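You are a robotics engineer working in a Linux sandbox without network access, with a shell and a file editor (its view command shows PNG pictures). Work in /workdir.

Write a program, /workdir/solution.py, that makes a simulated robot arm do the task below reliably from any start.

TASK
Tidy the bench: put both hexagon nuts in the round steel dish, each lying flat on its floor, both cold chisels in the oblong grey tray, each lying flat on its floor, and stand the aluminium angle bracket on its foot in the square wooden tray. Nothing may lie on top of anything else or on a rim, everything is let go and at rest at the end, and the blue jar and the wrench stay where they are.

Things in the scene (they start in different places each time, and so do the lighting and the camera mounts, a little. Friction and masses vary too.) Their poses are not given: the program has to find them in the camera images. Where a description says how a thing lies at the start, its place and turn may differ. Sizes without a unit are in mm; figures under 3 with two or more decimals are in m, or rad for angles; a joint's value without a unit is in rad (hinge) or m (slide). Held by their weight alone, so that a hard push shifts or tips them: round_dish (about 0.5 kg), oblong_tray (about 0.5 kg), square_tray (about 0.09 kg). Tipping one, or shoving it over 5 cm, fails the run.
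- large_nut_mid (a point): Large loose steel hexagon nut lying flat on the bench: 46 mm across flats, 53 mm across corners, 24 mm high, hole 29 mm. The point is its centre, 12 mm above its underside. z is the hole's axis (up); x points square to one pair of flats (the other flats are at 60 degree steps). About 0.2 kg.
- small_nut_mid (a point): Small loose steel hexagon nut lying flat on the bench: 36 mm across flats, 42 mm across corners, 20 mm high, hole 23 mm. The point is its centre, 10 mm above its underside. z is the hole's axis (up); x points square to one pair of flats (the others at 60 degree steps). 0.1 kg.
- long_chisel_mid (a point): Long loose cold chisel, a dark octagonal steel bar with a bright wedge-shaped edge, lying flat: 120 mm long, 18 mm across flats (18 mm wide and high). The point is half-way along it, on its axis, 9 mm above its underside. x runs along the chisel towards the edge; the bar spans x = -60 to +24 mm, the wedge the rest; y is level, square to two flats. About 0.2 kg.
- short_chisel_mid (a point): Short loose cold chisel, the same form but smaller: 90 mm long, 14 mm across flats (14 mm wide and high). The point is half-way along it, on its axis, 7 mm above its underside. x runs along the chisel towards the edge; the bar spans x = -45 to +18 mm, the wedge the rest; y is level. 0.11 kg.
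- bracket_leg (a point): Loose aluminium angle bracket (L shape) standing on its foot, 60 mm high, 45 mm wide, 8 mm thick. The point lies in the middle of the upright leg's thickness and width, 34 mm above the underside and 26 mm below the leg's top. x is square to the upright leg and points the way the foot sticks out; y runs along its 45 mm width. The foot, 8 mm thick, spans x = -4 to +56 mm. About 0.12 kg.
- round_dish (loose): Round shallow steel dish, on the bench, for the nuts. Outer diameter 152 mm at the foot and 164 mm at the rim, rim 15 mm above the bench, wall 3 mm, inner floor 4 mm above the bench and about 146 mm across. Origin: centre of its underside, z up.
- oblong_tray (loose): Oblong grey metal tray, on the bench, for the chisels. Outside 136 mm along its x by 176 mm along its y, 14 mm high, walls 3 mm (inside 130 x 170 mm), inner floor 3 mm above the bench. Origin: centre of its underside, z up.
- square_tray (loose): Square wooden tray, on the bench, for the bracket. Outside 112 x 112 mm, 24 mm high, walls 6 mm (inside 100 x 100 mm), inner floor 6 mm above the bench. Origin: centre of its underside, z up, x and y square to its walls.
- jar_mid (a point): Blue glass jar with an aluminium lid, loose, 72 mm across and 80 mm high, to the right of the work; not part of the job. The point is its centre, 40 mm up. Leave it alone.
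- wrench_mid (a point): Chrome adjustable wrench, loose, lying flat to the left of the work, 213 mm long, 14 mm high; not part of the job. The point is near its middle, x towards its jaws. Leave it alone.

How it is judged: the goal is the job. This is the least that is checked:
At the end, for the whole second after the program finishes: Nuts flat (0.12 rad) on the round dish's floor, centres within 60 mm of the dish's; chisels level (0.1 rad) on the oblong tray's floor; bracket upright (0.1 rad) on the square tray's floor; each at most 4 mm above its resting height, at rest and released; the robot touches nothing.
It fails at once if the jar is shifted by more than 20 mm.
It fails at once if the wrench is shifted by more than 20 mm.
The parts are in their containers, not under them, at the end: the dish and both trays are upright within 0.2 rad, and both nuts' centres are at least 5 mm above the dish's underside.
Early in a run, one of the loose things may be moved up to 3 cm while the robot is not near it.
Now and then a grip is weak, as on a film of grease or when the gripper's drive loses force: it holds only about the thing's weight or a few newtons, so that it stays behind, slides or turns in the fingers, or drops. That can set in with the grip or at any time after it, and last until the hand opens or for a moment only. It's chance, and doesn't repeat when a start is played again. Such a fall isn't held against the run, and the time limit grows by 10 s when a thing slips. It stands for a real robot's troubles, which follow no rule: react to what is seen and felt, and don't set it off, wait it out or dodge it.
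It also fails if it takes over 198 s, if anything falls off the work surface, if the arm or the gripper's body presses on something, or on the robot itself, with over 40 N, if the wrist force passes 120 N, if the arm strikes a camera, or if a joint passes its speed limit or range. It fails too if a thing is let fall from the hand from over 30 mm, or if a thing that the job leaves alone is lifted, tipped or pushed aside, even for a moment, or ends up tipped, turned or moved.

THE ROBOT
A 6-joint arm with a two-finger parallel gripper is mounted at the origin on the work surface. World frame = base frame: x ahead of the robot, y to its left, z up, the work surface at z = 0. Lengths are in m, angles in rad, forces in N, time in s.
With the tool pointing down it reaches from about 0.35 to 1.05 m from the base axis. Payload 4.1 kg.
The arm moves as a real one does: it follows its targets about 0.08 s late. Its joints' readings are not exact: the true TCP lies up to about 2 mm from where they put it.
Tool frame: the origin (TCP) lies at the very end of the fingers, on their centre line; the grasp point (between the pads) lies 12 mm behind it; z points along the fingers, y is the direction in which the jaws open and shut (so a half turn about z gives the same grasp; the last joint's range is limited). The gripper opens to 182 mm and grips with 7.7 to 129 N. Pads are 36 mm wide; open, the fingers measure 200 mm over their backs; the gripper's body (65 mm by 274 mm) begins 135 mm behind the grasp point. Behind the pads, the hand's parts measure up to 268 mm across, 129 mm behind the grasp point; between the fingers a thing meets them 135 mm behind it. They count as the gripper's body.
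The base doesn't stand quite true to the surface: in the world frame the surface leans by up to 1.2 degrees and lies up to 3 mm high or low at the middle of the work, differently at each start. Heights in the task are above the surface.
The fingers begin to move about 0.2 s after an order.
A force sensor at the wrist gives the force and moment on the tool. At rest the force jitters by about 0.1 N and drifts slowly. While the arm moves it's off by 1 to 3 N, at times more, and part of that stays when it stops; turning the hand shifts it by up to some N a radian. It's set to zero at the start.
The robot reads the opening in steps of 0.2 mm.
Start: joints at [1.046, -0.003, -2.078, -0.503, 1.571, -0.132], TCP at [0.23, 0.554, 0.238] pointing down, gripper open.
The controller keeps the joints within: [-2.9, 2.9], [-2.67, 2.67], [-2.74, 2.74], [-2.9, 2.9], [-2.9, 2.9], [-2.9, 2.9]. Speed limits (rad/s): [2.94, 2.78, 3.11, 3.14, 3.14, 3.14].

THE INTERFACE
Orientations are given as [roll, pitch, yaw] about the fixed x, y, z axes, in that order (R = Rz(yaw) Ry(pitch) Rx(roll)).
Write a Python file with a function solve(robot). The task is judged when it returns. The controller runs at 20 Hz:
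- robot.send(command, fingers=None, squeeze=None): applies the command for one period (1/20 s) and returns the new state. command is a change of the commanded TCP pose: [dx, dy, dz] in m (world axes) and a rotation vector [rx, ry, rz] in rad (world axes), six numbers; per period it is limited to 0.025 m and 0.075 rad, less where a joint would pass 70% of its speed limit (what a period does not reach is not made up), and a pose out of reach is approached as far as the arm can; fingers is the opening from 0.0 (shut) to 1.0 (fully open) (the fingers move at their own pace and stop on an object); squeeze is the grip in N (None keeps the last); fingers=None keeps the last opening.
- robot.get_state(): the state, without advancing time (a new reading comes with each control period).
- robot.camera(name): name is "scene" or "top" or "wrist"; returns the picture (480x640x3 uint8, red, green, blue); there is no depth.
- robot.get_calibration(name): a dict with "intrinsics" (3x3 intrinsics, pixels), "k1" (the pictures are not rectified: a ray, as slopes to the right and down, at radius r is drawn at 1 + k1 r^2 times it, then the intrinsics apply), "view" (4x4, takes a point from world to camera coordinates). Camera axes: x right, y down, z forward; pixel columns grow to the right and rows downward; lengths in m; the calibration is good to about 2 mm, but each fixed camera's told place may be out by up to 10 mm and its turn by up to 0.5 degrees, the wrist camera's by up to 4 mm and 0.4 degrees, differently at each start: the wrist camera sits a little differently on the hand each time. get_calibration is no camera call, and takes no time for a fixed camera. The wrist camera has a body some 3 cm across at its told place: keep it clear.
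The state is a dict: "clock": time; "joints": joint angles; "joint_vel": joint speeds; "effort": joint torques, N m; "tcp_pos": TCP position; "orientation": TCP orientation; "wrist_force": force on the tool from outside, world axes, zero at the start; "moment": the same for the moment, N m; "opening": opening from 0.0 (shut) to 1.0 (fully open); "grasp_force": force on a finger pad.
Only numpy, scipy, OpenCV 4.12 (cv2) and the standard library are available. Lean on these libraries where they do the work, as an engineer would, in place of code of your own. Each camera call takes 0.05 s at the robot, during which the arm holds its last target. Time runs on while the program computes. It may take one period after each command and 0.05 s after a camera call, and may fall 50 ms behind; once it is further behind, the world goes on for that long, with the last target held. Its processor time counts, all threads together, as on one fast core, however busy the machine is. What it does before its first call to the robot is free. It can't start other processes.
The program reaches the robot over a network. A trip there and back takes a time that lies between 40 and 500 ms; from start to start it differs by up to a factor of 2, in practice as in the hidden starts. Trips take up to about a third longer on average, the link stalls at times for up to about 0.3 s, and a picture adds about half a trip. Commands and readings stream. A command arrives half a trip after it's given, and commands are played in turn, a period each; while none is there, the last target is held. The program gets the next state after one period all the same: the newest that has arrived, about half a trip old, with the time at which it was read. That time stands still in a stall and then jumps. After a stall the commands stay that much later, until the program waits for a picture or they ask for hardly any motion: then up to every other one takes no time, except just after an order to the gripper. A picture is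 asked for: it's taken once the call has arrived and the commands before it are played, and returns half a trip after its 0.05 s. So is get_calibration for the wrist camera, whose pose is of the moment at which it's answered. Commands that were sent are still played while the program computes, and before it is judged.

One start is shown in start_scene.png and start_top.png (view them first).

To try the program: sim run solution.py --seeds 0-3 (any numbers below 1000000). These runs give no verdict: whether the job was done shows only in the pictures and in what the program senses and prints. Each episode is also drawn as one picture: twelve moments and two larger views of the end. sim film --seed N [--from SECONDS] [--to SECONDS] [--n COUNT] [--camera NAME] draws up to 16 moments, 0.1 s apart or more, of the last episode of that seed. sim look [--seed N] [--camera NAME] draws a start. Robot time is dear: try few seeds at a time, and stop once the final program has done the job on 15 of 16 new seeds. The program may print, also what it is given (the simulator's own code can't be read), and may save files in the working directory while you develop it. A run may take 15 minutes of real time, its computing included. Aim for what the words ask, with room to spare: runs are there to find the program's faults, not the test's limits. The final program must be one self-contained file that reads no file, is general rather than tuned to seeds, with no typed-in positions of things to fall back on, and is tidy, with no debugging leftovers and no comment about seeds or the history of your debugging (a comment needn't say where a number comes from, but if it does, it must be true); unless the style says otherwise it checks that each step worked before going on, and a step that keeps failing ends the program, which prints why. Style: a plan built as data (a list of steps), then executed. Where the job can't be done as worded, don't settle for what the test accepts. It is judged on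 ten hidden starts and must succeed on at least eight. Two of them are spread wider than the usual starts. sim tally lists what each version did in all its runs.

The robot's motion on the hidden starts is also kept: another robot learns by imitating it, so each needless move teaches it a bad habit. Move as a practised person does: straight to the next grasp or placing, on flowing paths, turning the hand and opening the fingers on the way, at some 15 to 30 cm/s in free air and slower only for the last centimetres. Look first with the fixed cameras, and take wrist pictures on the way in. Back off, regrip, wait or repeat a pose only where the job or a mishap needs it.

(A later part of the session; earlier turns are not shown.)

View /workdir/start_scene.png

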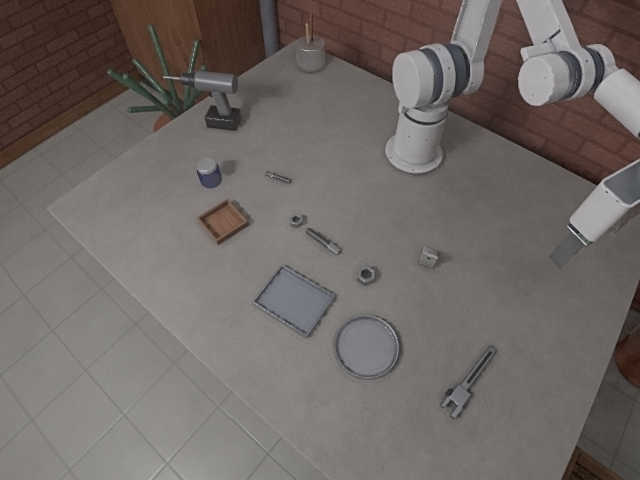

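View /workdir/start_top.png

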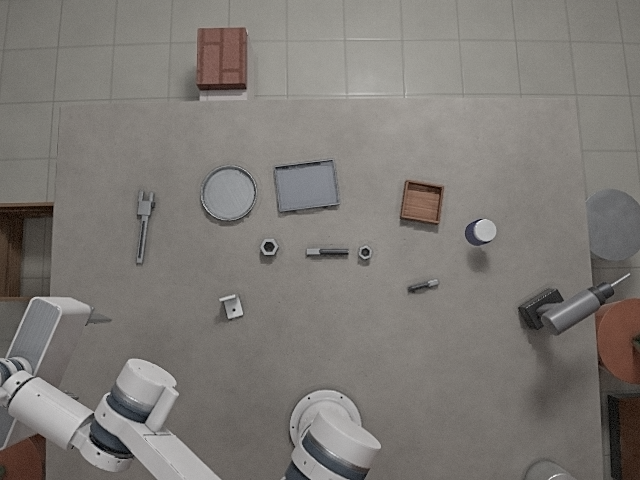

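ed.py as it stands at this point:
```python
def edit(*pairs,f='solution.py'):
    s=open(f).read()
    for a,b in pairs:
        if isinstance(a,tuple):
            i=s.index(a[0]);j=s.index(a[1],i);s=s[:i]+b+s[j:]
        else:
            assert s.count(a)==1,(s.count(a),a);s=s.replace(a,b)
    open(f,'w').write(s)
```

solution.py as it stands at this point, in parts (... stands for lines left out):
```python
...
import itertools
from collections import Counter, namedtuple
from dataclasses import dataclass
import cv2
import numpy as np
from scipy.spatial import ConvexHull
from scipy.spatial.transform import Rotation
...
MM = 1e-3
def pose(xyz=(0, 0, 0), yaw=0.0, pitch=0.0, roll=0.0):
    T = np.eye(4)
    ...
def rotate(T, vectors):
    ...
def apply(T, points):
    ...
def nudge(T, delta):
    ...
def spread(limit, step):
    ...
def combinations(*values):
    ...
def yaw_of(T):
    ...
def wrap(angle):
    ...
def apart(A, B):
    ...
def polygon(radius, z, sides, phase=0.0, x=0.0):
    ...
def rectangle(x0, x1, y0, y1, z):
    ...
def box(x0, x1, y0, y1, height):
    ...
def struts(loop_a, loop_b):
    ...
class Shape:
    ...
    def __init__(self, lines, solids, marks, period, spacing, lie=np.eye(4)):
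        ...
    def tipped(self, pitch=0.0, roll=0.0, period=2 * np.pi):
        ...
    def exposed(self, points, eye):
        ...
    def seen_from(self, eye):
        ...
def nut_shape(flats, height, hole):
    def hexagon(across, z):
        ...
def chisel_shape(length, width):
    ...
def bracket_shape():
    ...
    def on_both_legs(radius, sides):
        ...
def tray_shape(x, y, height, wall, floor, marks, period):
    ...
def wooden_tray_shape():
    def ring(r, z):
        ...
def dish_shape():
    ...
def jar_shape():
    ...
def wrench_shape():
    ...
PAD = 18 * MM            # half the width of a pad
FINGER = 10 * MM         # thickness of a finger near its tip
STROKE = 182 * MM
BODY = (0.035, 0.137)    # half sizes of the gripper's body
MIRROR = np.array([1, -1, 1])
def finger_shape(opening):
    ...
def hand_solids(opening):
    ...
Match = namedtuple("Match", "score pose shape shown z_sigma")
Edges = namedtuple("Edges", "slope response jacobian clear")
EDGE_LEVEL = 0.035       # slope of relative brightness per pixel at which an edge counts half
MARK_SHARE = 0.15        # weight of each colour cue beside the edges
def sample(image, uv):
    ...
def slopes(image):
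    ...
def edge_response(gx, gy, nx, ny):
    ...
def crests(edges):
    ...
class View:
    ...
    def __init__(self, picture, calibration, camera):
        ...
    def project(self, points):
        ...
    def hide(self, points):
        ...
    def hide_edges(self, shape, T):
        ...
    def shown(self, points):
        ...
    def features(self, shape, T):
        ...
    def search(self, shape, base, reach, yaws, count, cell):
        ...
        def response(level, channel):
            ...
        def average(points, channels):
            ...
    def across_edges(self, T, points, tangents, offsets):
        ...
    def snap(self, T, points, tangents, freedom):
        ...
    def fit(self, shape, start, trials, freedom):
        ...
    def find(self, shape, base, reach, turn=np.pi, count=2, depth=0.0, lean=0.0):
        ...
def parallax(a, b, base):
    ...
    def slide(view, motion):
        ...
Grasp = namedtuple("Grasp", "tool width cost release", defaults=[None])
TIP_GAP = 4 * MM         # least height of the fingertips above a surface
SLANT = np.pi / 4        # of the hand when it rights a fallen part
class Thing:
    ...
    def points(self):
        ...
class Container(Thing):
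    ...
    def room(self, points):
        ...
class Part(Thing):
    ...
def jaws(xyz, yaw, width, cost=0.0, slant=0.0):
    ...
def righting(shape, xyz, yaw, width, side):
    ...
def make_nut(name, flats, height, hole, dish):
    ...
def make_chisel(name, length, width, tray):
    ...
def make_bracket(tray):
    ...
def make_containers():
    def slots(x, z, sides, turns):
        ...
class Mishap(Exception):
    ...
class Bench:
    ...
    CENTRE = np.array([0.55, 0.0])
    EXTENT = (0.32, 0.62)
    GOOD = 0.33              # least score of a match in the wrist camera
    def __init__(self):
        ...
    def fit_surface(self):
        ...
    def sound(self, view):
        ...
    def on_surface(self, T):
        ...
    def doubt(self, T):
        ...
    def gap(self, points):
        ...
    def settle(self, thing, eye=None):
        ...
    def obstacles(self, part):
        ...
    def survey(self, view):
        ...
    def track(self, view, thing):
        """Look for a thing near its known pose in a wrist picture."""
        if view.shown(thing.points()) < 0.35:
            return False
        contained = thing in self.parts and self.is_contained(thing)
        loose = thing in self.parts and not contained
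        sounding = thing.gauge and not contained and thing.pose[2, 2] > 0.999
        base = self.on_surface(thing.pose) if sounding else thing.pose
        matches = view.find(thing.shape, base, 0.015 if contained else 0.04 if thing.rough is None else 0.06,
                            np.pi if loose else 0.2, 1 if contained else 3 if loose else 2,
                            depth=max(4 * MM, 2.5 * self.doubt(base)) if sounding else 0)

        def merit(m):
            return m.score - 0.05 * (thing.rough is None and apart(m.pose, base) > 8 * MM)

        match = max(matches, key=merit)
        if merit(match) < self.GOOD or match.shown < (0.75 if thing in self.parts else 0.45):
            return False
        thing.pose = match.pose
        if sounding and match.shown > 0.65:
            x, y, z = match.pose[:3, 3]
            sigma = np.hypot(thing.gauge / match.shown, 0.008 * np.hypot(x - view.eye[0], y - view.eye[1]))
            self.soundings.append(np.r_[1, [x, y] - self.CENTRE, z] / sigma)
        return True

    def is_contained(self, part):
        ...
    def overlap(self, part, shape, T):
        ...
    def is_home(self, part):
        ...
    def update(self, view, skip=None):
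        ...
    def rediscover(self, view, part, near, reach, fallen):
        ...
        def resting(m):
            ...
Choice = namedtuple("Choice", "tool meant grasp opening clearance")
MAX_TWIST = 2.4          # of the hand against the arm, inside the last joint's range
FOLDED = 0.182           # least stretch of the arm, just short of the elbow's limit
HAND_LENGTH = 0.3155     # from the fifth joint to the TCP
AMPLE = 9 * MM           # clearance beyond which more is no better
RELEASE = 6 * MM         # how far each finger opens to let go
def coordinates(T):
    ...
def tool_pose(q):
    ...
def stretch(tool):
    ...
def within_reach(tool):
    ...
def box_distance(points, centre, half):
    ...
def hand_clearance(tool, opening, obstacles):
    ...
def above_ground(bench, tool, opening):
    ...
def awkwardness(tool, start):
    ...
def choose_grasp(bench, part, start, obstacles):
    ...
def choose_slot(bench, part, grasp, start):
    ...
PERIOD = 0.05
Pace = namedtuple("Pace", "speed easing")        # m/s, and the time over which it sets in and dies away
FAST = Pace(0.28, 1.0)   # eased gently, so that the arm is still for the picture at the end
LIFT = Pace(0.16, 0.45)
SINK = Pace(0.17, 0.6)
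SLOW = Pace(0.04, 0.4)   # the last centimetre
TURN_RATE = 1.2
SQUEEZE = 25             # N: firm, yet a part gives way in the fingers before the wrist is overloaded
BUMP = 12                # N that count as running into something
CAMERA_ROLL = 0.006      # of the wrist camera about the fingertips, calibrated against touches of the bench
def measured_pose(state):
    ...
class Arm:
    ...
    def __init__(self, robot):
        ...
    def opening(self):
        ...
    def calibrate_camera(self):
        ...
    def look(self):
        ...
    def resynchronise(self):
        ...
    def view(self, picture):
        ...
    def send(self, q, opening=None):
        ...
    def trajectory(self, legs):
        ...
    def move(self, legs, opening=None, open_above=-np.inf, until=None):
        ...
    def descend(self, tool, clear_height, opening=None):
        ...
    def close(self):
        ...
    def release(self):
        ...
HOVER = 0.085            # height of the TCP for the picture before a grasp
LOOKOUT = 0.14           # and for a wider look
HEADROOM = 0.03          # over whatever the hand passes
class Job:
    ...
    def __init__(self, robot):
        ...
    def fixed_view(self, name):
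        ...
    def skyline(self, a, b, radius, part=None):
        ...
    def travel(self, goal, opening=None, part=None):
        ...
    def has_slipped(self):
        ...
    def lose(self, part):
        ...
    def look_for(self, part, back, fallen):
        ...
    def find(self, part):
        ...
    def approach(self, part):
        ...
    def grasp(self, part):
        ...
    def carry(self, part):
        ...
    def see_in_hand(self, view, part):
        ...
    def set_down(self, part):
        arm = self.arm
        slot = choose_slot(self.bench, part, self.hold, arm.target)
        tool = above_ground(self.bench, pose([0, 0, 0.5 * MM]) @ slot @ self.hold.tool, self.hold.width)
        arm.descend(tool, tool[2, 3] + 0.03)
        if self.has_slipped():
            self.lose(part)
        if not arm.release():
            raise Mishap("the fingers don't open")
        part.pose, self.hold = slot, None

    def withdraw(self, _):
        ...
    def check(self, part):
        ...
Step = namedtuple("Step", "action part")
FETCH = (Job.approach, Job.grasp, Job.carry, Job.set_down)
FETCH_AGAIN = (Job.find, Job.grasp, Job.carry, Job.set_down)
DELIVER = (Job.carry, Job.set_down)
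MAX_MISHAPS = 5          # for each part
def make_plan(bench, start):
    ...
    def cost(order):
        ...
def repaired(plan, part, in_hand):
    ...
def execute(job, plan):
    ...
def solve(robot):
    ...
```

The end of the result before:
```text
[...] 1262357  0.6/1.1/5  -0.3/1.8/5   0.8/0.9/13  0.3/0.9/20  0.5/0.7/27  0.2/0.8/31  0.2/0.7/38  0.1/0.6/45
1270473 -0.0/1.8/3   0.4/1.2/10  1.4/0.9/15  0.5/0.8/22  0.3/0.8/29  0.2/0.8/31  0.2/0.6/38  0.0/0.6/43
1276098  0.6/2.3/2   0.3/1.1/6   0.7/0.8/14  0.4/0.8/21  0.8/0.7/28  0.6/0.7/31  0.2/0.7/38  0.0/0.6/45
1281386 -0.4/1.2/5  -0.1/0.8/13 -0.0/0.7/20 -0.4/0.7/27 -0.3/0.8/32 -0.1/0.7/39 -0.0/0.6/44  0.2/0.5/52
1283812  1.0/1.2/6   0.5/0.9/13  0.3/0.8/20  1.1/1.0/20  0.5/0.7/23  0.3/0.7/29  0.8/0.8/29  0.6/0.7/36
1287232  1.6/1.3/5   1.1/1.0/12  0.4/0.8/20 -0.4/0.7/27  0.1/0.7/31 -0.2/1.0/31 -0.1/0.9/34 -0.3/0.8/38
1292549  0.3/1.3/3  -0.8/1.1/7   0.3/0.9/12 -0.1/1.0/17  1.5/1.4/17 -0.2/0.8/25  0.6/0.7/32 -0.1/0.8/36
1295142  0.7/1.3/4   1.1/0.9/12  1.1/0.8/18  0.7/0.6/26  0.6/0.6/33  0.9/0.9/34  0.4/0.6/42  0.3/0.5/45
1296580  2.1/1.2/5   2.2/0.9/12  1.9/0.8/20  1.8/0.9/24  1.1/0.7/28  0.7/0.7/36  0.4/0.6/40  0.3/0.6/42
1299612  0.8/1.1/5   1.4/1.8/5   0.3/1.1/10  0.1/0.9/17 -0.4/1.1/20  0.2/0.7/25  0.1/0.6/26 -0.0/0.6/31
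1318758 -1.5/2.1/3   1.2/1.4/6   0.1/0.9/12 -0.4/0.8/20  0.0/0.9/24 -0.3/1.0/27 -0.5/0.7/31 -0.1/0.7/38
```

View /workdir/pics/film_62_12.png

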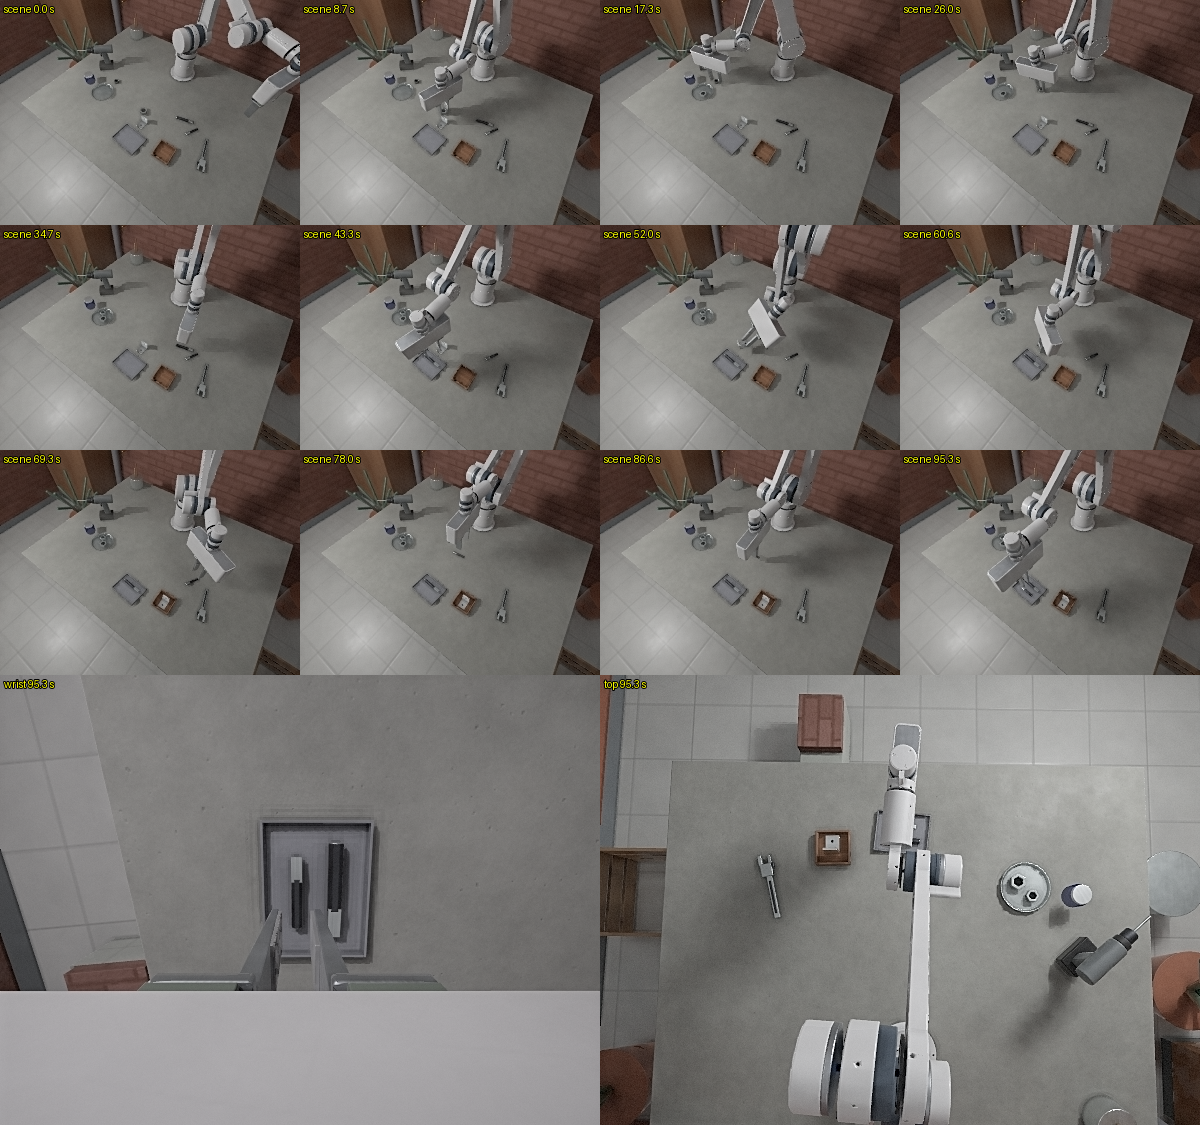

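```bash
cd /workdir; python3 - <<'E'
from ed import edit
edit(("        tool = above_ground(self.bench, pose([0, 0, 0.5 * MM]) @ slot @ self.hold.tool, self.hold.width)","        tool = pose([0, 0, self.bench.doubt(slot)]) @ slot @ self.hold.tool\n        tool = above_ground(self.bench, tool, self.hold.width)"),
("match.shown > 0.65:","match.shown > 0.55:"))
E
sed -n '1,16p;440,790p' solution.py
```

```bash
cd /workdir; sed -n '790,$p' solution.py; awk 'length>120{print FILENAME":"NR": "length}' solution.py
```

```text
"""Tidy the bench: nuts into the dish, chisels into the grey tray, bracket into the wooden tray.

Things are found by matching their known shapes to the edges in a picture: roughly with the
fixed cameras, then exactly with the wrist camera on the way in. Their apparent size also
gives the height of the bench, which is too stiff to be felt for over a slow link.
The job is a list of steps (make_plan), which execute() works through and repairs.
"""
import itertools
from collections import Counter, namedtuple
from dataclasses import dataclass

import cv2
import numpy as np
from scipy.spatial import ConvexHull
from scipy.spatial.transform import Rotation

    flats, shared = [], np.ones((336, 336), np.uint8)
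    for view in (a, b):
        uv = cv2.resize(view.project(ground).astype(np.float32), shared.shape)
        grey = sample(view.grey, uv) + 0.01
        shared &= sample(view.bare, uv) > 0.99
        detail = cv2.GaussianBlur(grey, (5, 5), 1) / cv2.blur(grey, (13, 13)) - 1
        flats.append(np.clip(128 + 1000 * detail, 0, 255).astype(np.uint8))
    shared = cv2.erode(shared, np.ones((19, 19), np.uint8), borderValue=0)
    p = cv2.goodFeaturesToTrack(flats[0], 120, 0.01, 10, mask=shared)
    if p is None:
        return None
    p, q = p[:, 0], cv2.calcOpticalFlowPyrLK(*flats, p, None, winSize=(19, 19), maxLevel=2)[0][:, 0]
    patch = combinations(*[np.arange(-7, 8)] * 2)
    u, v = (sample(flat, at[:, None] + patch) - 128.0 for flat, at in zip(flats, (p, q)))
    alike = (u * v).sum(1) > 0.6 * np.linalg.norm(u, axis=1) * np.linalg.norm(v, axis=1)
    if alike.sum() < 20:
        return None
    points = apply(base, np.c_[(p[alike] - 169.5) * cell, np.zeros(alike.sum())])

    def slide(view, motion):
        """How far the points seem to move along the plane when they move in space."""
        ray = points - view.eye
        return motion[..., :2] - ray[:, :2] / ray[:, 2:] * motion[..., 2:]

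    per_height = slide(b, np.eye(3)[2]) - slide(a, np.eye(3)[2])
    columns = [per_height, *(per_height * d[:, None] for d in (points - base[:3, 3]).T[:2])]
    for view in (a, b):      # each camera's pose is a little out, too
        columns += [slide(view, e) for e in np.eye(3)] + [slide(view, np.cross(e, points - view.eye)) for e in np.eye(3)]
    J, shift = np.stack(columns, -1), (q - p)[alike] * cell + per_height * points[:, 2:]
    prior = np.diag(np.r_[0.05, 0.1, 0.1, np.tile([1.0 * MM] * 3 + [0.003] * 3, 2)] ** -2)
    weight = np.ones(len(points))
    for scale in np.array([4, 2, 1, 0.6, 0.6, 0.6]) * MM:
        weighted = (J * weight[:, None, None]).reshape(-1, 15).T / (0.5 * MM) ** 2
        covariance = np.linalg.inv(weighted @ J.reshape(-1, 15) + prior)
        solution = covariance @ weighted @ shift.ravel()
        weight = 1 / (1 + (np.linalg.norm(shift - J @ solution, axis=1) / scale) ** 2) ** 2
    return (solution[:3], covariance[:3, :3]) if weight.mean() > 0.4 else None


# ---------------------------------------------------------------- the things and the bench

# tool: the TCP's pose in the part's frame. release: its pose over the slot, if that differs.
Grasp = namedtuple("Grasp", "tool width cost release", defaults=[None])
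TIP_GAP = 4 * MM         # least height of the fingertips above a surface
SLANT = np.pi / 4        # of the hand when it rights a fallen part


@dataclass(eq=False)
class Thing:
    name: str
    shape: Shape
    gauge: float = 0.0           # how well its apparent size tells its height; 0 if it doesn't
    pose: np.ndarray = None
    rough: np.ndarray = None     # its pose in the top camera, until the wrist camera has seen it

    def points(self):
        return apply(self.pose, self.shape.points)


@dataclass(eq=False)
class Container(Thing):
    floor: np.ndarray = None     # outline of the inner floor
    slots: list = None           # poses on the floor at which a part may be set down

    def room(self, points):
        """How far inside the floor's outline each point lies."""
        sides = ConvexHull(self.floor[:, :2]).equations
        return -(apply(np.linalg.inv(self.pose), points)[:, :2] @ sides[:, :2].T + sides[:, 2]).max(1)


@dataclass(eq=False)
class Part(Thing):
    home: Container = None
    grasps: list = None
    lies: list = None            # its shape in each way it can come to rest, the proper one first
    checked: bool = False        # seen lying properly in its container


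def jaws(xyz, yaw, width, cost=0.0, slant=0.0):
    """A grasp from above and its twin with the hand turned half round."""
    return [Grasp(pose(np.array(xyz) * MM, yaw, slant, np.pi) @ pose(yaw=half), width * MM, cost)
            for half in (0, np.pi)]


def righting(shape, xyz, yaw, width, side):
    """Grasps for a fallen part with the hand nearly upright. It is set down on an edge,
    tilted past its balance, and settles the right way up as it is let go."""
    tilt = pose(yaw=yaw, pitch=side * (SLANT - 1.35)) @ pose(yaw=-yaw)
    tilt[2, 3] = -apply(tilt, np.vstack(shape.solids))[:, 2].min()
    return [g._replace(release=tilt @ g.tool) for g in jaws(xyz, yaw, width, 5, side * 1.35)]


def make_nut(name, flats, height, hole, dish):
    shape = nut_shape(flats, height, hole)
    grasps = [g for k in range(3) for g in jaws([0, 0, 0.3 * height], np.pi / 2 + k * np.pi / 3, flats)]
    grasps += righting(shape, [8, 0, height / 2], 0, 1.1 * flats, -1)        # over the bevelled corners
    return Part(name, shape, 1.5 * MM, home=dish, grasps=grasps,
                lies=[shape, shape.tipped(pitch=np.pi / 2, period=np.pi)])


def make_chisel(name, length, width, tray):
    shape, balance = chisel_shape(length, width), -0.058 * length
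    grasps = [g for off in (0, -8, 8, -16) for g in jaws([balance + off, 0, 0.3 * width], 0, width, abs(off) / 10)]
    grasps += [g for off in (0, -12, 12) for g in jaws([0, off, 0.3 * width], np.pi / 2, length, 4)]     # end to end
    return Part(name, shape, home=tray, grasps=grasps, lies=[shape])


def make_bracket(tray):
    shape = bracket_shape()
    grasps = jaws([-26, 0, 26], np.pi / 2, 8) + jaws([-16, 0, 22], 0, 45, 2) + righting(shape, [-15, 0, 10], 0, 45, 1)
    for side in (1, -1):
        grasps += jaws([-26, 0, 36], np.pi / 2, 8, 3, side * SLANT) + righting(shape, [-26, 0, 36], np.pi / 2, 8, side)
    fallen = [shape.tipped(roll=np.pi / 2), shape.tipped(roll=-np.pi / 2), shape.tipped(pitch=-np.pi / 2)]
    return Part("bracket", shape, home=tray, grasps=grasps, lies=[shape, *fallen])


def make_containers():
    def slots(x, z, sides, turns):
        return [pose(yaw=2 * np.pi * i / sides) @ pose([x * MM, 0, z * MM], 2 * np.pi * k / turns)
                for i in range(sides) for k in range(turns)]
    return [Container("round dish", dish_shape(), 2.2 * MM,
                      floor=polygon(73, 4, 32) * MM, slots=slots(33, 4, 12, 12)),
            Container("oblong tray", tray_shape(68, 88, 14, 3, 3, {}, np.pi), 1.2 * MM,
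                      floor=rectangle(-65, 65, -85, 85, 3) * MM, slots=slots(25, 3, 2, 4)),
            Container("square tray", wooden_tray_shape(), 1.5 * MM,
                      floor=rectangle(-50, 50, -50, 50, 6) * MM, slots=slots(2, 6, 4, 1))]


class Mishap(Exception):
    """A step didn't work."""


class Bench:
    """What is known of the surface and of everything on it."""

    CENTRE = np.array([0.55, 0.0])
    EXTENT = (0.32, 0.62)
    GOOD = 0.33              # least score of a match in the wrist camera

    def __init__(self):
        dish, oblong, square = self.containers = make_containers()
        self.bystanders = [Thing("jar", jar_shape()), Thing("wrench", wrench_shape())]
        self.parts = [make_nut("large nut", 46, 24, 28.6, dish), make_nut("small nut", 36, 20, 22.6, dish),
                      make_bracket(square),
                      make_chisel("long chisel", 120, 18, oblong), make_chisel("short chisel", 90, 14, oblong)]
        self.things = self.containers + self.bystanders + self.parts
        self.soundings = []      # linear equations for the plane, each scaled to unit noise
        self.views = []          # the wrist pictures so far
        self.clutter = np.zeros((0, 3))      # places of dark things unknown, which may be tall
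        self.shifts = []         # wrist camera's place minus top camera's, per thing
        self.fit_surface()

    def fit_surface(self):
        """A robust plane through the soundings: height at the centre and two slopes."""
        data = np.reshape(self.soundings, (-1, 4))
        A, z, weight = data[:, :3], data[:, 3], np.ones(len(data))
        for _ in range(8):
            self.covariance = np.linalg.inv(A.T * weight @ A + np.diag(np.array([2.5 * MM, 0.012, 0.012]) ** -2))
            self.plane = self.covariance @ (A.T * weight) @ z
            weight = 1 / (1 + ((z - A @ self.plane) / 2) ** 2)

    def sound(self, view):
        """Add what the parallax against the two handiest earlier pictures tells of the surface."""
        unmasked = view.clear.copy()
        for thing in self.things:
            if view.shown(thing.points()) > 0:
                view.hide(thing.points())
        view.bare, view.clear = view.clear, unmasked
        for other in sorted(self.views, key=lambda v: abs(np.linalg.norm(v.eye - view.eye) - 0.22))[:2]:
            base = self.on_surface(pose(sum(v.eye + 0.3 * v.to_camera[2, :3] - 0.06 * v.to_camera[1, :3]
                                            for v in (view, other)) / 2))
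            if result := parallax(other, view, base):
                local = np.eye(3)
                local[0, 1:] = base[:2, 3] - self.CENTRE
                self.soundings += list(np.linalg.solve(np.linalg.cholesky(result[1]), np.c_[local, result[0]]))
        self.views.append(view)
        self.fit_surface()

    def on_surface(self, T):
        """The pose on the bench with T's place and turn."""
        z = self.plane @ np.r_[1, T[:2, 3] - self.CENTRE]
        return pose([*T[:2, 3], z], 0, -self.plane[1], self.plane[2]) @ pose(yaw=yaw_of(T))

    def doubt(self, T):
        """Standard deviation of the surface's height under a pose."""
        a = np.r_[1, T[:2, 3] - self.CENTRE]
        return np.sqrt(a @ self.covariance @ a)

    def gap(self, points):
        """Least height of the points above the bench or the container floor beneath them."""
        ground = self.plane[0] + (points[:, :2] - self.CENTRE) @ self.plane[1:]
        for container in self.containers:
            ground += container.floor[0, 2] * (container.room(points) > -3 * MM)
        return (points[:, 2] - ground).min()

    def settle(self, thing, eye=None):
        """Bring a thing to rest on what is beneath it, along the line of sight if it was just seen."""
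        ray = np.array([0, 0, 1.0]) if eye is None else eye - thing.points().mean(0)
        thing.pose = pose(-self.gap(thing.points()) * ray / ray[2]) @ thing.pose

    def obstacles(self, part):
        return np.vstack([t.points() for t in self.things if t is not part])

    def survey(self, view):
        """Find everything in the top camera; what is found is masked, so it can't be found twice."""
        for thing in self.things:
            match = view.find(thing.shape, pose([*self.CENTRE, 0]), self.EXTENT, count=4)[0]
            if match.score < 0.15:
                raise Mishap(f"the top camera doesn't show the {thing.name}")
            thing.pose = thing.rough = match.pose
            view.hide(thing.points())
        grid = combinations(*(c + spread(e, 0.01) for c, e in zip(self.CENTRE, self.EXTENT)), [0])
        unknown = cv2.morphologyEx((view.grey < 0.55) * view.clear, cv2.MORPH_OPEN, np.ones((5, 5), np.uint8))
        self.clutter = grid[sample(unknown, view.project(grid)) > 0.5]

    def track(self, view, thing):
        """Look for a thing near its known pose in a wrist picture."""
        if view.shown(thing.points()) < 0.35:
            return False
        contained = thing in self.parts and self.is_contained(thing)
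        loose = thing in self.parts and not contained
        sounding = thing.gauge and not contained and thing.pose[2, 2] > 0.999
        base = self.on_surface(thing.pose) if sounding else thing.pose
        matches = view.find(thing.shape, base, 0.015 if contained else 0.04 if thing.rough is None else 0.06,
                            np.pi if loose else 0.2, 1 if contained else 3 if loose else 2,
                            depth=max(4 * MM, 2.5 * self.doubt(base)) if sounding else 0)

        def merit(m):
            return m.score - 0.05 * (thing.rough is None and apart(m.pose, base) > 8 * MM)

        match = max(matches, key=merit)
        if merit(match) < self.GOOD or match.shown < (0.75 if thing in self.parts else 0.45):
            return False
        thing.pose = match.pose
        if sounding and match.shown > 0.55:
            x, y, z = match.pose[:3, 3]
            sigma = np.hypot(thing.gauge / match.shown, 0.008 * np.hypot(x - view.eye[0], y - view.eye[1]))
            self.soundings.append(np.r_[1, [x, y] - self.CENTRE, z] / sigma)
        return True

    def is_contained(self, part):
        return any(c.room(part.points()).max() > -3 * MM for c in self.containers)

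    def overlap(self, part, shape, T):
        """How far other things would reach into the part's outline at a pose; negative for a gap."""
        sides = ConvexHull(apply(T, shape.points)[:, :2]).equations
        return -(self.obstacles(part)[:, :2] @ sides[:, :2].T + sides[:, 2]).max(1).min()

    def is_home(self, part):
        """Whether the part lies the right way up on its container's floor, and on nothing else."""
        return (part.shape is part.lies[0] and part.pose[:3, 2] @ part.home.pose[:3, 2] > np.cos(0.06)
                and part.home.room(part.points()).min() > -2 * MM
                and self.overlap(part, part.shape, part.pose) < 3 * MM)

    def update(self, view, skip=None):
        """Correct the poses and the surface from a wrist picture; returns the things seen."""
        self.sound(view)
        contained = [p for p in self.parts if p is not skip and p.rough is None and self.is_contained(p)]
        seen = [t for t in self.containers + contained if self.track(view, t)]
        self.fit_surface()
        unmasked = view.clear.copy()
        for thing in self.things:
            if thing not in (*self.containers, *contained, skip):
                self.settle(thing)
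                if self.track(view, thing):
                    seen.append(thing)
            if thing in seen:
                view.hide(thing.points())
        view.clear = unmasked
        self.fit_surface()
        for thing in self.things:
            if thing in self.containers + self.bystanders:
                ray = view.eye - thing.pose[:3, 3] if thing in seen else np.array([0, 0, 1.0])
                rise = (self.on_surface(thing.pose) - thing.pose)[2, 3]
                thing.pose = self.on_surface(pose(ray / ray[2] * rise) @ thing.pose)
            else:
                self.settle(thing, view.eye if thing in seen else None)
                thing.checked = (thing in seen or thing.checked) and self.is_home(thing)
            if thing in seen and thing.rough is not None:
                self.shifts.append((thing.pose - thing.rough)[:3, 3])
                thing.rough = None
        for thing in self.things:
            if thing.rough is not None:
                thing.pose = self.on_surface(pose(np.median([np.zeros(3), *self.shifts], 0)) @ thing.rough)
        return seen

    def rediscover(self, view, part, near, reach, fallen):
        """Search for a part among the edges that nothing else explains; True if it is found.

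        If it has just fallen there, it may lie in any way, or lean on something.
        """
        view.unseen = 0.1
        for thing in self.things:
            if thing in self.containers:
                view.hide_edges(thing.shape, thing.pose)
            elif thing is not part and view.shown(thing.points()) > 0:
                view.hide(thing.points())
        if len(self.clutter) and view.shown(self.clutter) > 0:
            for spot in self.clutter:
                view.hide(spot + box(-0.015, 0.015, -0.015, 0.015, 0.03))

        def resting(m):
            points = apply(m.pose, m.shape.points)
            ray = view.eye - points.mean(0)
            return pose(-self.gap(points) * ray / ray[2]) @ m.pose

        spots = [view.find(shape, self.on_surface(near) @ pose([0, 0, 3 * MM]), reach, count=4)[0]
                 for shape in (part.lies if fallen else part.lies[:1])]
        matches = [view.find(m.shape, resting(m), 5 * MM, 0.05, 1, depth=3 * MM)[0] for m in spots]
        best = max(matches, key=lambda m: m.score)
        if fallen and self.overlap(part, best.shape, best.pose) > (-12 * MM if best.score < 0.4 else 1.5 * MM):
            for rise, a in itertools.product((5 * MM, 10 * MM), np.arange(8) * np.pi / 4):
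                slope = rise / part.lies[0].radius
                leaning = nudge(best.pose, np.array([0, 0, rise, slope * np.cos(a), slope * np.sin(a), 0]))
                m = view.find(part.lies[0], leaning, 0.02, 0.3 if best.shape is part.lies[0] else np.pi, 1, lean=0.1)[0]
                if m.pose[2, 2] < np.cos(0.07) and self.overlap(part, m.shape, resting(m)) > 0:
                    matches.append(m._replace(score=m.score - 0.02))
            best = max(matches, key=lambda m: m.score)
        if best.score < (0.21 if fallen else self.GOOD):
            return False
        part.pose, part.shape, part.rough = resting(best), best.shape, None
        return True


# ---------------------------------------------------------------- choosing grasps and places

# meant: the pose the grasp asks for. tool: the nearest to it that the arm and the surface allow.
Choice = namedtuple("Choice", "tool meant grasp opening clearance")
MAX_TWIST = 2.4          # of the hand against the arm, inside the last joint's range
FOLDED = 0.182           # least stretch of the arm, just short of the elbow's limit
HAND_LENGTH = 0.3155     # from the fifth joint to the TCP
AMPLE = 9 * MM           # clearance beyond which more is no better
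RELEASE = 6 * MM         # how far each finger opens to let go


def coordinates(T):
    """A tool pose as x, y, z, its slant from straight down (2) and a yaw the last joint can reach."""
    axis = np.cross([0, 0, -1], T[:3, 2])
    slant = axis / np.sinc(np.arccos(np.clip(-T[2, 2], -0.99, 1)) / np.pi)
    bearing = np.arctan2(T[1, 3], T[0, 3])
    yaw = bearing + wrap(yaw_of(cv2.Rodrigues(-slant)[0] @ T[:3, :3]) - bearing)
    return np.r_[T[:3, 3], slant[:2], yaw]


def tool_pose(q):
    return nudge(pose(q[:3]), np.r_[0, 0, 0, q[3:5], 0]) @ pose(yaw=q[5], roll=np.pi)


def stretch(tool):
    """Distance from the shoulder to the fourth joint; the link lengths are fitted to joint readings."""
    wrist = tool[:3, 3] - HAND_LENGTH * tool[:3, 2]
```

```text
    wrist = tool[:3, 3] - HAND_LENGTH * tool[:3, 2]
    swing = np.arctan2(wrist[1], wrist[0]) - np.arcsin(min(1, 0.0787 / np.hypot(*wrist[:2])))
    across = np.array([-np.sin(swing), np.cos(swing), 0])
    link = np.cross(tool[:3, 2], across)
    return np.linalg.norm(wrist - 0.2227 * link / np.linalg.norm(link) - 0.0787 * across - [0, 0, 0.3116])


def within_reach(tool):
    """The tool pose, leaned a little about its tip if it is too near the base to be had as it is."""
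    across = np.cross([0, 0, 1], tool[:3, 3]) / np.hypot(*tool[:2, 3])
    for lean in np.arange(0, 0.25, 0.02):
        leaned = nudge(tool, np.r_[0, 0, 0, lean * across @ tool[:3, :3]])
        if stretch(leaned) > FOLDED + 1 * MM:
            return leaned
    return tool


def box_distance(points, centre, half):
    d = np.abs(points - centre) - half
    return np.min(np.linalg.norm(d.clip(0), axis=1) + d.max(1).clip(None, 0), initial=1.0)


def hand_clearance(tool, opening, obstacles):
    """Least distance from the fingers and the gripper's body to the obstacle points."""
    p = apply(np.linalg.inv(tool), obstacles)
    p[:, 1] = np.abs(p[:, 1])
    return min(box_distance(p, [0, (opening + FINGER) / 2, -0.07], [PAD, FINGER / 2, 0.07]),
               box_distance(p[p[:, 2] < -0.1], [0, 0, -0.22], [*BODY, 0.08]))


def above_ground(bench, tool, opening):
    """The tool pose, raised if need be to keep every corner of the fingertips off the surface."""
    y = opening / 2 + FINGER
    gap = bench.gap(apply(tool, rectangle(-PAD, PAD, -y, y, 0)))
    return pose([0, 0, max(0, np.clip(2.5 * bench.doubt(tool), TIP_GAP, 7 * MM) - gap)]) @ tool


def awkwardness(tool, start):
    """A cost for turning the hand from the start coordinates to a pose; infinite if it can't be had."""
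    q = coordinates(tool)
    wrist = tool[:3, 3] - HAND_LENGTH * tool[:3, 2]
    twist, reach = abs(q[5] - np.arctan2(wrist[1], wrist[0])), np.hypot(*wrist[:2])
    if twist > MAX_TWIST or np.hypot(*q[3:5]) > SLANT + 0.1 or reach < 0.33 or stretch(tool) < FOLDED:
        return np.inf
    return 0.6 * abs(q[5] - start[5]) + 0.25 * twist ** 2 + 20 * max(0, reach - 0.9)


def choose_grasp(bench, part, start, obstacles):
    """The handiest grasp that has room, and how wide to open for it."""
    obstacles = obstacles[np.hypot(*(obstacles[:, :2] - part.pose[:2, 3]).T) < 0.3]
    turns = (0, np.pi) if part.shape.period == np.pi else (0,)
    options = []
    for turn, grasp in itertools.product(turns, part.grasps):
        meant = part.pose @ pose(yaw=turn) @ part.shape.lie @ grasp.tool
        if meant[2, 2] > -0.5:
            continue
        tool = within_reach(meant)
        cost = grasp.cost + awkwardness(tool, start)
        if cost < np.inf:
            tool = above_ground(bench, tool, grasp.width + 20 * MM)
            cost += 60 * max(0, 0.05 - box_distance(apply(np.linalg.inv(tool), bench.clutter), 0, [*BODY, 1]))
            for play in np.array([16, 12, 9, 7, 5, 4]) * MM:
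                opening = grasp.width + 2 * play
                clearance = min(play, hand_clearance(tool, opening, obstacles), AMPLE)
                options.append((cost + 6 * (1 - clearance / AMPLE) ** 2 - play,
                                Choice(tool, meant, grasp, opening, clearance)))
    if not options:
        raise Mishap("it lies in a way the hand can't take")
    return min(options, key=lambda option: option[0])[1]


def choose_slot(bench, part, grasp, start):
    """The free slot of the part's container that takes the least turning and travel."""
    home, shape = part.home, part.lies[0]
    obstacles = bench.obstacles(part)
    obstacles = obstacles[np.hypot(*(obstacles[:, :2] - home.pose[:2, 3]).T) < 0.3]
    low, high = shape.points.min(0), shape.points.max(0)
    tools = [home.pose @ slot @ grasp.tool for slot in home.slots]
    costs = [awkwardness(T, start) + 3 * np.hypot(*(T[:2, 3] - start[:2])) for T in tools]
    best, best_cost, best_clearance = None, np.inf, -1
    for i in np.argsort(costs):
        if costs[i] >= best_cost:
            break
        around = apply(np.linalg.inv(home.pose @ home.slots[i]), obstacles)
        clearance = min(hand_clearance(tools[i], grasp.width + 2 * RELEASE, obstacles),
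                        box_distance(around, (low + high) / 2, (high - low) / 2), AMPLE)
        cost = costs[i] + 12 * (1 - clearance / AMPLE) ** 2
        if cost < best_cost:
            best, best_cost, best_clearance = home.slots[i], cost, clearance
    if best_clearance < 0:
        raise Mishap(f"there is no room in the {home.name}")
    return home.pose @ best


# ---------------------------------------------------------------- the arm

PERIOD = 0.05
Pace = namedtuple("Pace", "speed easing")        # m/s, and the time over which it sets in and dies away
FAST = Pace(0.28, 1.0)   # eased gently, so that the arm is still for the picture at the end
LIFT = Pace(0.16, 0.45)
SINK = Pace(0.17, 0.6)
SLOW = Pace(0.04, 0.4)   # the last centimetre
TURN_RATE = 1.2
SQUEEZE = 25             # N: firm, yet a part gives way in the fingers before the wrist is overloaded
BUMP = 12                # N that count as running into something
CAMERA_ROLL = 0.006      # of the wrist camera about the fingertips, calibrated against touches of the bench


def measured_pose(state):
    return pose(state["tcp_pos"], *state["orientation"][::-1])


class Arm:
    """Smooth motion, the gripper and the wrist camera."""

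    def __init__(self, robot):
        self.robot = robot
        self.state = robot.get_state()
        self.target = coordinates(measured_pose(self.state))
        self.lens = self.mount = None

    @property
    def opening(self):
        return self.state["opening"] * STROKE

    def calibrate_camera(self):
        """Correct the wrist camera's told mount by where it sees the open fingers; returns the view."""
        picture = self.robot.camera("wrist")
        self.lens = self.robot.get_calibration("wrist")
        self.state = self.robot.get_state()
        told = np.linalg.inv(self.lens["view"] @ measured_pose(self.state))
        sideways = spread(5 * MM, 0.7 * MM)
        trials = combinations(sideways, sideways, spread(4 * MM, 1.5 * MM), [0], [0], [0])
        match = View(picture, self.lens, told).fit(finger_shape(self.opening), np.eye(4), trials, np.full(6, 0.003))
        self.mount = pose(roll=CAMERA_ROLL) @ (np.linalg.inv(match.pose) @ told if match.score > 0.3 else told)
        return self.view(picture)

    def look(self):
        view = self.view(self.robot.camera("wrist"))
        self.resynchronise()
        return view

    def resynchronise(self):
        """If the arm rests off its target, the controller has cut a command short: start from where it is."""
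        for _ in range(12):
            actual = coordinates(measured_pose(self.state))
            error = actual - self.target
            if np.linalg.norm(error[:3]) < 3.5 * MM and error[2] > -1.5 * MM and np.abs(error[3:]).max() < 0.03:
                return
            self.send(self.target)
        self.target = actual

    def view(self, picture):
        """The wrist picture just taken, with the hand masked out."""
        self.state = self.robot.get_state()
        tool = measured_pose(self.state)
        view = View(picture, self.lens, tool @ self.mount)
        for solid in hand_solids(self.opening):
            view.hide(apply(tool, solid))
        return view

    def send(self, q, opening=None):
        turn = cv2.Rodrigues(tool_pose(q)[:3, :3] @ tool_pose(self.target)[:3, :3].T)[0].ravel()
        fingers = None if opening is None else opening / STROKE
        self.state = self.robot.send(np.r_[q[:3] - self.target[:3], turn], fingers, SQUEEZE)
        self.target = q

    def trajectory(self, legs):
        """Coordinates for each period along (pose, pace) legs, which ease into one another."""
        q, clock, ramps = self.target, 0.0, []
        for T, pace in legs:
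            for point in np.linspace(q, coordinates(T), 7)[1:]:
                while stretch(tool_pose(point)) < FOLDED:        # swing out round the base
                    point[:2] *= 1.01
                d = point - q
                duration = max(np.linalg.norm(d[:3]) / pace.speed, (2 * np.hypot(*d[3:5]) + abs(d[5])) / TURN_RATE)
                ramps.append((d, clock, duration + 1e-3, pace.easing))
                q, clock = point, clock + duration
        t = np.arange(min(start - easing / 2 for _, start, _, easing in ramps) + PERIOD,
                      max(start + duration + easing / 2 for _, start, duration, easing in ramps) + PERIOD / 2, PERIOD)
        window, delays = np.hanning(21), np.linspace(-0.5, 0.5, 21)
        path = self.target + sum(
            np.outer(((t[:, None] - start - easing * delays) / duration).clip(0, 1) @ window / window.sum(), d)
            for d, start, duration, easing in ramps)
        return [*path[:-1], q]

    def move(self, legs, opening=None, open_above=-np.inf, until=None):
        """Follow the legs, setting the fingers once above a height. False if `until` cut it short."""
        for q in self.trajectory(legs):
            step = q - self.target
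            order = opening if q[2] > open_above else None
            self.send(q, order)
            if order is not None:
                opening = None
            if until and until():
                if step[2] > -0.2 * MM:
                    for share in (0.8, 0.6, 0.4, 0.2):
                        self.send(self.target + share * step)
                return False
        return True

    def descend(self, tool, clear_height, opening=None):
        """Line up above a pose and sink onto it. False if the hand met something on the way."""
        rest = self.state["wrist_force"][2]
        over = max(0.02, min(clear_height, self.target[2]) - tool[2, 3])
        legs = [(pose([0, 0, over]) @ tool, SINK), (pose([0, 0, 0.01]) @ tool, SINK), (tool, SLOW)]
        if self.move(legs, opening, until=lambda: self.state["wrist_force"][2] - rest > BUMP):
            return True
        self.send(np.r_[self.target[:2], min(self.state["tcp_pos"][2], self.target[2] + 0.02), self.target[3:]])
        return False

    def close(self):
        """Shut the fingers until they stop; returns the opening."""
        before, last, since = self.opening, self.opening, self.state["clock"]
        self.send(self.target, 0.0)
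        for _ in range(60):
            if abs(self.opening - last) > 0.5 * MM:
                last, since = self.opening, self.state["clock"]
            still = self.state["clock"] - since
            if last < before - 2 * MM and still > (0.04 if self.state["grasp_force"] > SQUEEZE / 2 else 0.25):
                break
            self.send(self.target)
        return self.opening

    def release(self):
        """Open the fingers a little; True once they are seen to have let go."""
        held = self.opening
        self.send(self.target, held + 2 * RELEASE)
        for _ in range(60):
            if self.opening > held + 1.5 * MM:
                return True
            self.send(self.target)
        return False


# ---------------------------------------------------------------- the steps

HOVER = 0.085            # height of the TCP for the picture before a grasp
LOOKOUT = 0.14           # and for a wider look
HEADROOM = 0.03          # over whatever the hand passes


class Job:
    """The actions a plan is made of. Each raises a Mishap if it doesn't work."""

    def __init__(self, robot):
        self.bench = Bench()
        self.robot, self.arm = robot, Arm(robot)
        self.hold = None         # the grasp on the part in the hand

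    def fixed_view(self, name):
        calibration = self.robot.get_calibration(name)
        return View(self.robot.camera(name), calibration, np.linalg.inv(calibration["view"]))

    def skyline(self, a, b, radius, part=None):
        """The greatest height of anything but the part within a radius of the way from a to b."""
        points = self.bench.obstacles(part)
        way, offset = b[:2] - a[:2], points[:, :2] - a[:2]
        along = (offset @ way / (way @ way + 1e-9)).clip(0, 1)
        near = np.hypot(*(offset - along[:, None] * way).T) < radius
        return np.max(points[near, 2], initial=max(self.bench.on_surface(pose(p[:3]))[2, 3] for p in (a, b)))

    def travel(self, goal, opening=None, part=None):
        """Arc over whatever is in the way to the goal (or above it), with the part if one is held."""
        start, end = self.arm.target, coordinates(goal)
        hang = self.hold.tool[2, 3] if part else 0.0
        radius = max(part.shape.radius, 0.04) + 0.035 if part else 0.07
        height = self.skyline(start, end, radius, part) + hang + HEADROOM
        first, last = (tool_pose(np.r_[q[:2], max(q[2], height), q[3:]]) for q in (start, end))
        legs = [(first, LIFT), (last, FAST)]
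        return self.arm.move(legs, opening, height - HEADROOM, self.has_slipped if part else None)

    def has_slipped(self):
        return self.arm.opening < max(0.75 * self.hold.width, self.hold.width - 9 * MM)

    def lose(self, part):
        """Note where the part left the hand, and give the step up."""
        part.pose = self.bench.on_surface(measured_pose(self.arm.state) @ np.linalg.inv(self.hold.tool))
        self.hold = None
        raise Mishap("it slipped out of the fingers")

    def look_for(self, part, back, fallen):
        """Search for the part from above where it should be, with the hand upright, open and drawn back."""
        q, (x, y) = self.arm.target, part.pose[:2, 3]
        twist = np.clip(q[5] - np.arctan2(q[1], q[0]), -1.8, 1.8)
        self.travel(pose([x, y, LOOKOUT], np.arctan2(y, x) + twist, 0, np.pi) @ pose([-back, 0, 0]), 0.08)
        view = self.arm.look()
        self.bench.update(view, part)
        return self.bench.rediscover(view, part, part.pose, 0.1 + back, fallen)

    def find(self, part):
        """After a mishap: look where the part was last; failing that, where the fixed cameras show it."""
        bench, last = self.bench, part.pose
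        for other in bench.parts:
            other.checked = other.checked and apart(other.pose, last) > 0.12
        found = self.look_for(part, 0.02, part.rough is None) or self.look_for(part, 0.09, part.rough is None)
        for camera in ("scene", "top"):
            if not found and bench.rediscover(self.fixed_view(camera), part, pose([*bench.CENTRE, 0]),
                                              (0.25, 0.48), False):
                found = self.look_for(part, 0.02, False)
        if not found:
            part.pose = last
            raise Mishap("no camera shows it")
        part.checked = bench.is_home(part)

    def approach(self, part):
        """Come over the part, turned and opened for the grasp, and see exactly where it lies."""
        choice = choose_grasp(self.bench, part, self.arm.target, self.bench.obstacles(part))
        hover = choice.tool @ pose([-0.015, 0, 0])
        hover[2, 3] = part.pose[2, 3] + max(HOVER, part.shape.height + 0.045)
        self.travel(hover, max(choice.opening, 0.05))
        if part not in self.bench.update(self.arm.look()):
            raise Mishap("it isn't where it was")

    def grasp(self, part):
        arm = self.arm
        choice = choose_grasp(self.bench, part, arm.target, self.bench.obstacles(part))
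        if choice.clearance < 1 * MM:
            raise Mishap("there is no room for the fingers")
        spot = choice.tool[:3, 3]
        if not arm.descend(choice.tool, self.skyline(arm.target, spot, 0.06) + HEADROOM, choice.opening):
            raise Mishap("the fingers met something")
        width = arm.close()
        if not -2.5 * MM < width - choice.grasp.width < 4.5 * MM:
            arm.release()
            raise Mishap(f"the fingers closed to {width / MM:.1f} mm, not {choice.grasp.width / MM:.0f} mm")
        # The jaws centre and square the part; along the pads it stays where it lay.
        off = np.linalg.inv(choice.meant) @ measured_pose(arm.state)
        tool = choice.grasp.tool if choice.grasp.release is None else choice.grasp.release
        self.hold = Grasp(tool @ pose([off[0, 3], 0, off[2, 3]], pitch=np.arcsin(off[0, 2])),
                          min(width, choice.grasp.width), 0)
        part.shape = part.lies[0]

    def carry(self, part):
        """Bring the part over its slot, and see the container and how the part sits in the hand."""
        slot = choose_slot(self.bench, part, self.hold, self.arm.target)
        if not self.travel(pose([0, 0, 0.04]) @ slot @ self.hold.tool, part=part):
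            self.lose(part)
        view = self.arm.look()
        if self.has_slipped():
            self.lose(part)
        view.hide(apply(self.see_in_hand(view, part), part.shape.points))
        if part.home not in self.bench.update(view, part) and part.home.rough is not None:
            raise Mishap(f"the {part.home.name} isn't where it was")

    def see_in_hand(self, view, part):
        """Follow the part if it has slid or turned between the pads; returns its pose."""
        tool = measured_pose(self.arm.state)
        held = Shape(*part.shape.source, 0, part.shape.spacing, np.linalg.inv(self.hold.tool))
        freedom, play = np.array([0.001, 0.001, 0.001, 0, 0.02, 0]), spread(2 * MM, MM)
        firm = view.fit(held, tool, combinations(play, play, [0], [0], [0], [0]), freedom)
        slides = combinations(play, [0], np.arange(0, part.shape.height / 2, 2 * MM), [0], spread(0.1, 0.05), [0])
        loose = max((view.fit(held, tool @ pose(pitch=a), slides, freedom) for a in spread(0.5, 0.25)),
                    key=lambda m: m.score)
        shifted = self.hold.tool @ np.linalg.inv(loose.pose) @ tool
        if loose.score > max(firm.score + 0.12, Bench.GOOD) and -shifted[2, 2] > np.cos(SLANT):
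            print(f"the {part.name} has shifted in the fingers")
            self.hold = self.hold._replace(tool=shifted)
        return tool @ np.linalg.inv(self.hold.tool)

    def set_down(self, part):
        arm = self.arm
        slot = choose_slot(self.bench, part, self.hold, arm.target)
        tool = pose([0, 0, self.bench.doubt(slot)]) @ slot @ self.hold.tool
        tool = above_ground(self.bench, tool, self.hold.width)
        arm.descend(tool, tool[2, 3] + 0.03)
        if self.has_slipped():
            self.lose(part)
        if not arm.release():
            raise Mishap("the fingers don't open")
        part.pose, self.hold = slot, None

    def withdraw(self, _):
        """Rise clear of the last part, and see what lies around it."""
        q = self.arm.target
        if q[2] < HOVER:
            self.arm.move([(tool_pose(np.r_[q[:2], LOOKOUT, q[3:]]), LIFT)])
            self.bench.update(self.arm.look())

    def check(self, part):
        """For a part that no wrist picture has shown in its container: ask the fixed cameras."""
        for camera in ("scene", "top"):
            view = self.fixed_view(camera)
            home = view.find(part.home.shape, part.home.pose, 0.025, 0.03)[0].pose
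            expected = pose((home - part.home.pose)[:3, 3]) @ part.pose
            if self.bench.is_home(part) and view.find(part.shape, expected, 0.009, 0.1)[0].score > 0.3:
                part.checked = True
                return
        raise Mishap(f"it can't be seen in the {part.home.name}")


# ---------------------------------------------------------------- the plan

Step = namedtuple("Step", "action part")
FETCH = (Job.approach, Job.grasp, Job.carry, Job.set_down)
FETCH_AGAIN = (Job.find, Job.grasp, Job.carry, Job.set_down)
DELIVER = (Job.carry, Job.set_down)
MAX_MISHAPS = 5          # for each part


def make_plan(bench, start):
    """Fetch the parts in the order of least travel. A crowded part waits for its neighbour,
    and the thin chisels wait until a few pictures have fixed the height of the bench."""
    fixed = np.vstack([t.points() for t in bench.containers + bench.bystanders])
    crowding = Counter()
    for part, other in itertools.permutations(bench.parts, 2):
        if apart(part.pose, other.pose) < 0.13:
            alone, beside = (choose_grasp(bench, part, start, points).clearance
                             for points in (fixed, np.vstack([fixed, other.points()])))
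            crowding[part, other] = (alone - beside) / AMPLE

    def cost(order):
        origins = [pose(start[:3])] + [part.home.pose for part in order]
        return (sum(apart(origin, part.pose) for origin, part in zip(origins, order))
                + sum(crowding[pair] for pair in itertools.combinations(order, 2))
                + sum(penalty for penalty, part in zip((1.0, 0.3), order) if part.shape.height < 19 * MM))

    order = min(itertools.permutations(bench.parts), key=cost)
    return ([Step(action, part) for part in order for action in FETCH]
            + [Step(Job.withdraw, None)] + [Step(Job.check, part) for part in order])


def repaired(plan, part, in_hand):
    """The rest of the plan, with the steps that a part needs after a mishap put in front."""
    rest = [step for step in plan if step.part is not part and step.action is not Job.withdraw]
    checks = [step for step in rest if step.action is Job.check]
    return ([Step(action, part) for action in (DELIVER if in_hand else FETCH_AGAIN)]
            + [step for step in rest if step not in checks]
            + [Step(Job.withdraw, None), Step(Job.check, part)] + checks)


def execute(job, plan):
    mishaps = Counter()
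    while plan:
        (action, part), *plan = plan
        if part and part.checked:
            continue
        try:
            action(job, part)
        except Mishap as mishap:
            print(f"{action.__name__} failed for the {part.name}: {mishap}")
            mishaps[part] += 1
            if mishaps[part] >= MAX_MISHAPS:
                print(f"Stopped: the {part.name} keeps failing.")
                return
            plan = repaired(plan, part, job.hold is not None)
    print("Done: every part was seen in its container.")


def solve(robot):
    job = Job(robot)
    try:
        job.bench.survey(job.fixed_view("top"))
    except Mishap as mishap:
        print(f"Stopped: {mishap}.")
        return
    job.bench.sound(job.arm.calibrate_camera())
    execute(job, make_plan(job.bench, job.arm.target))
solution.py:467: 121
```

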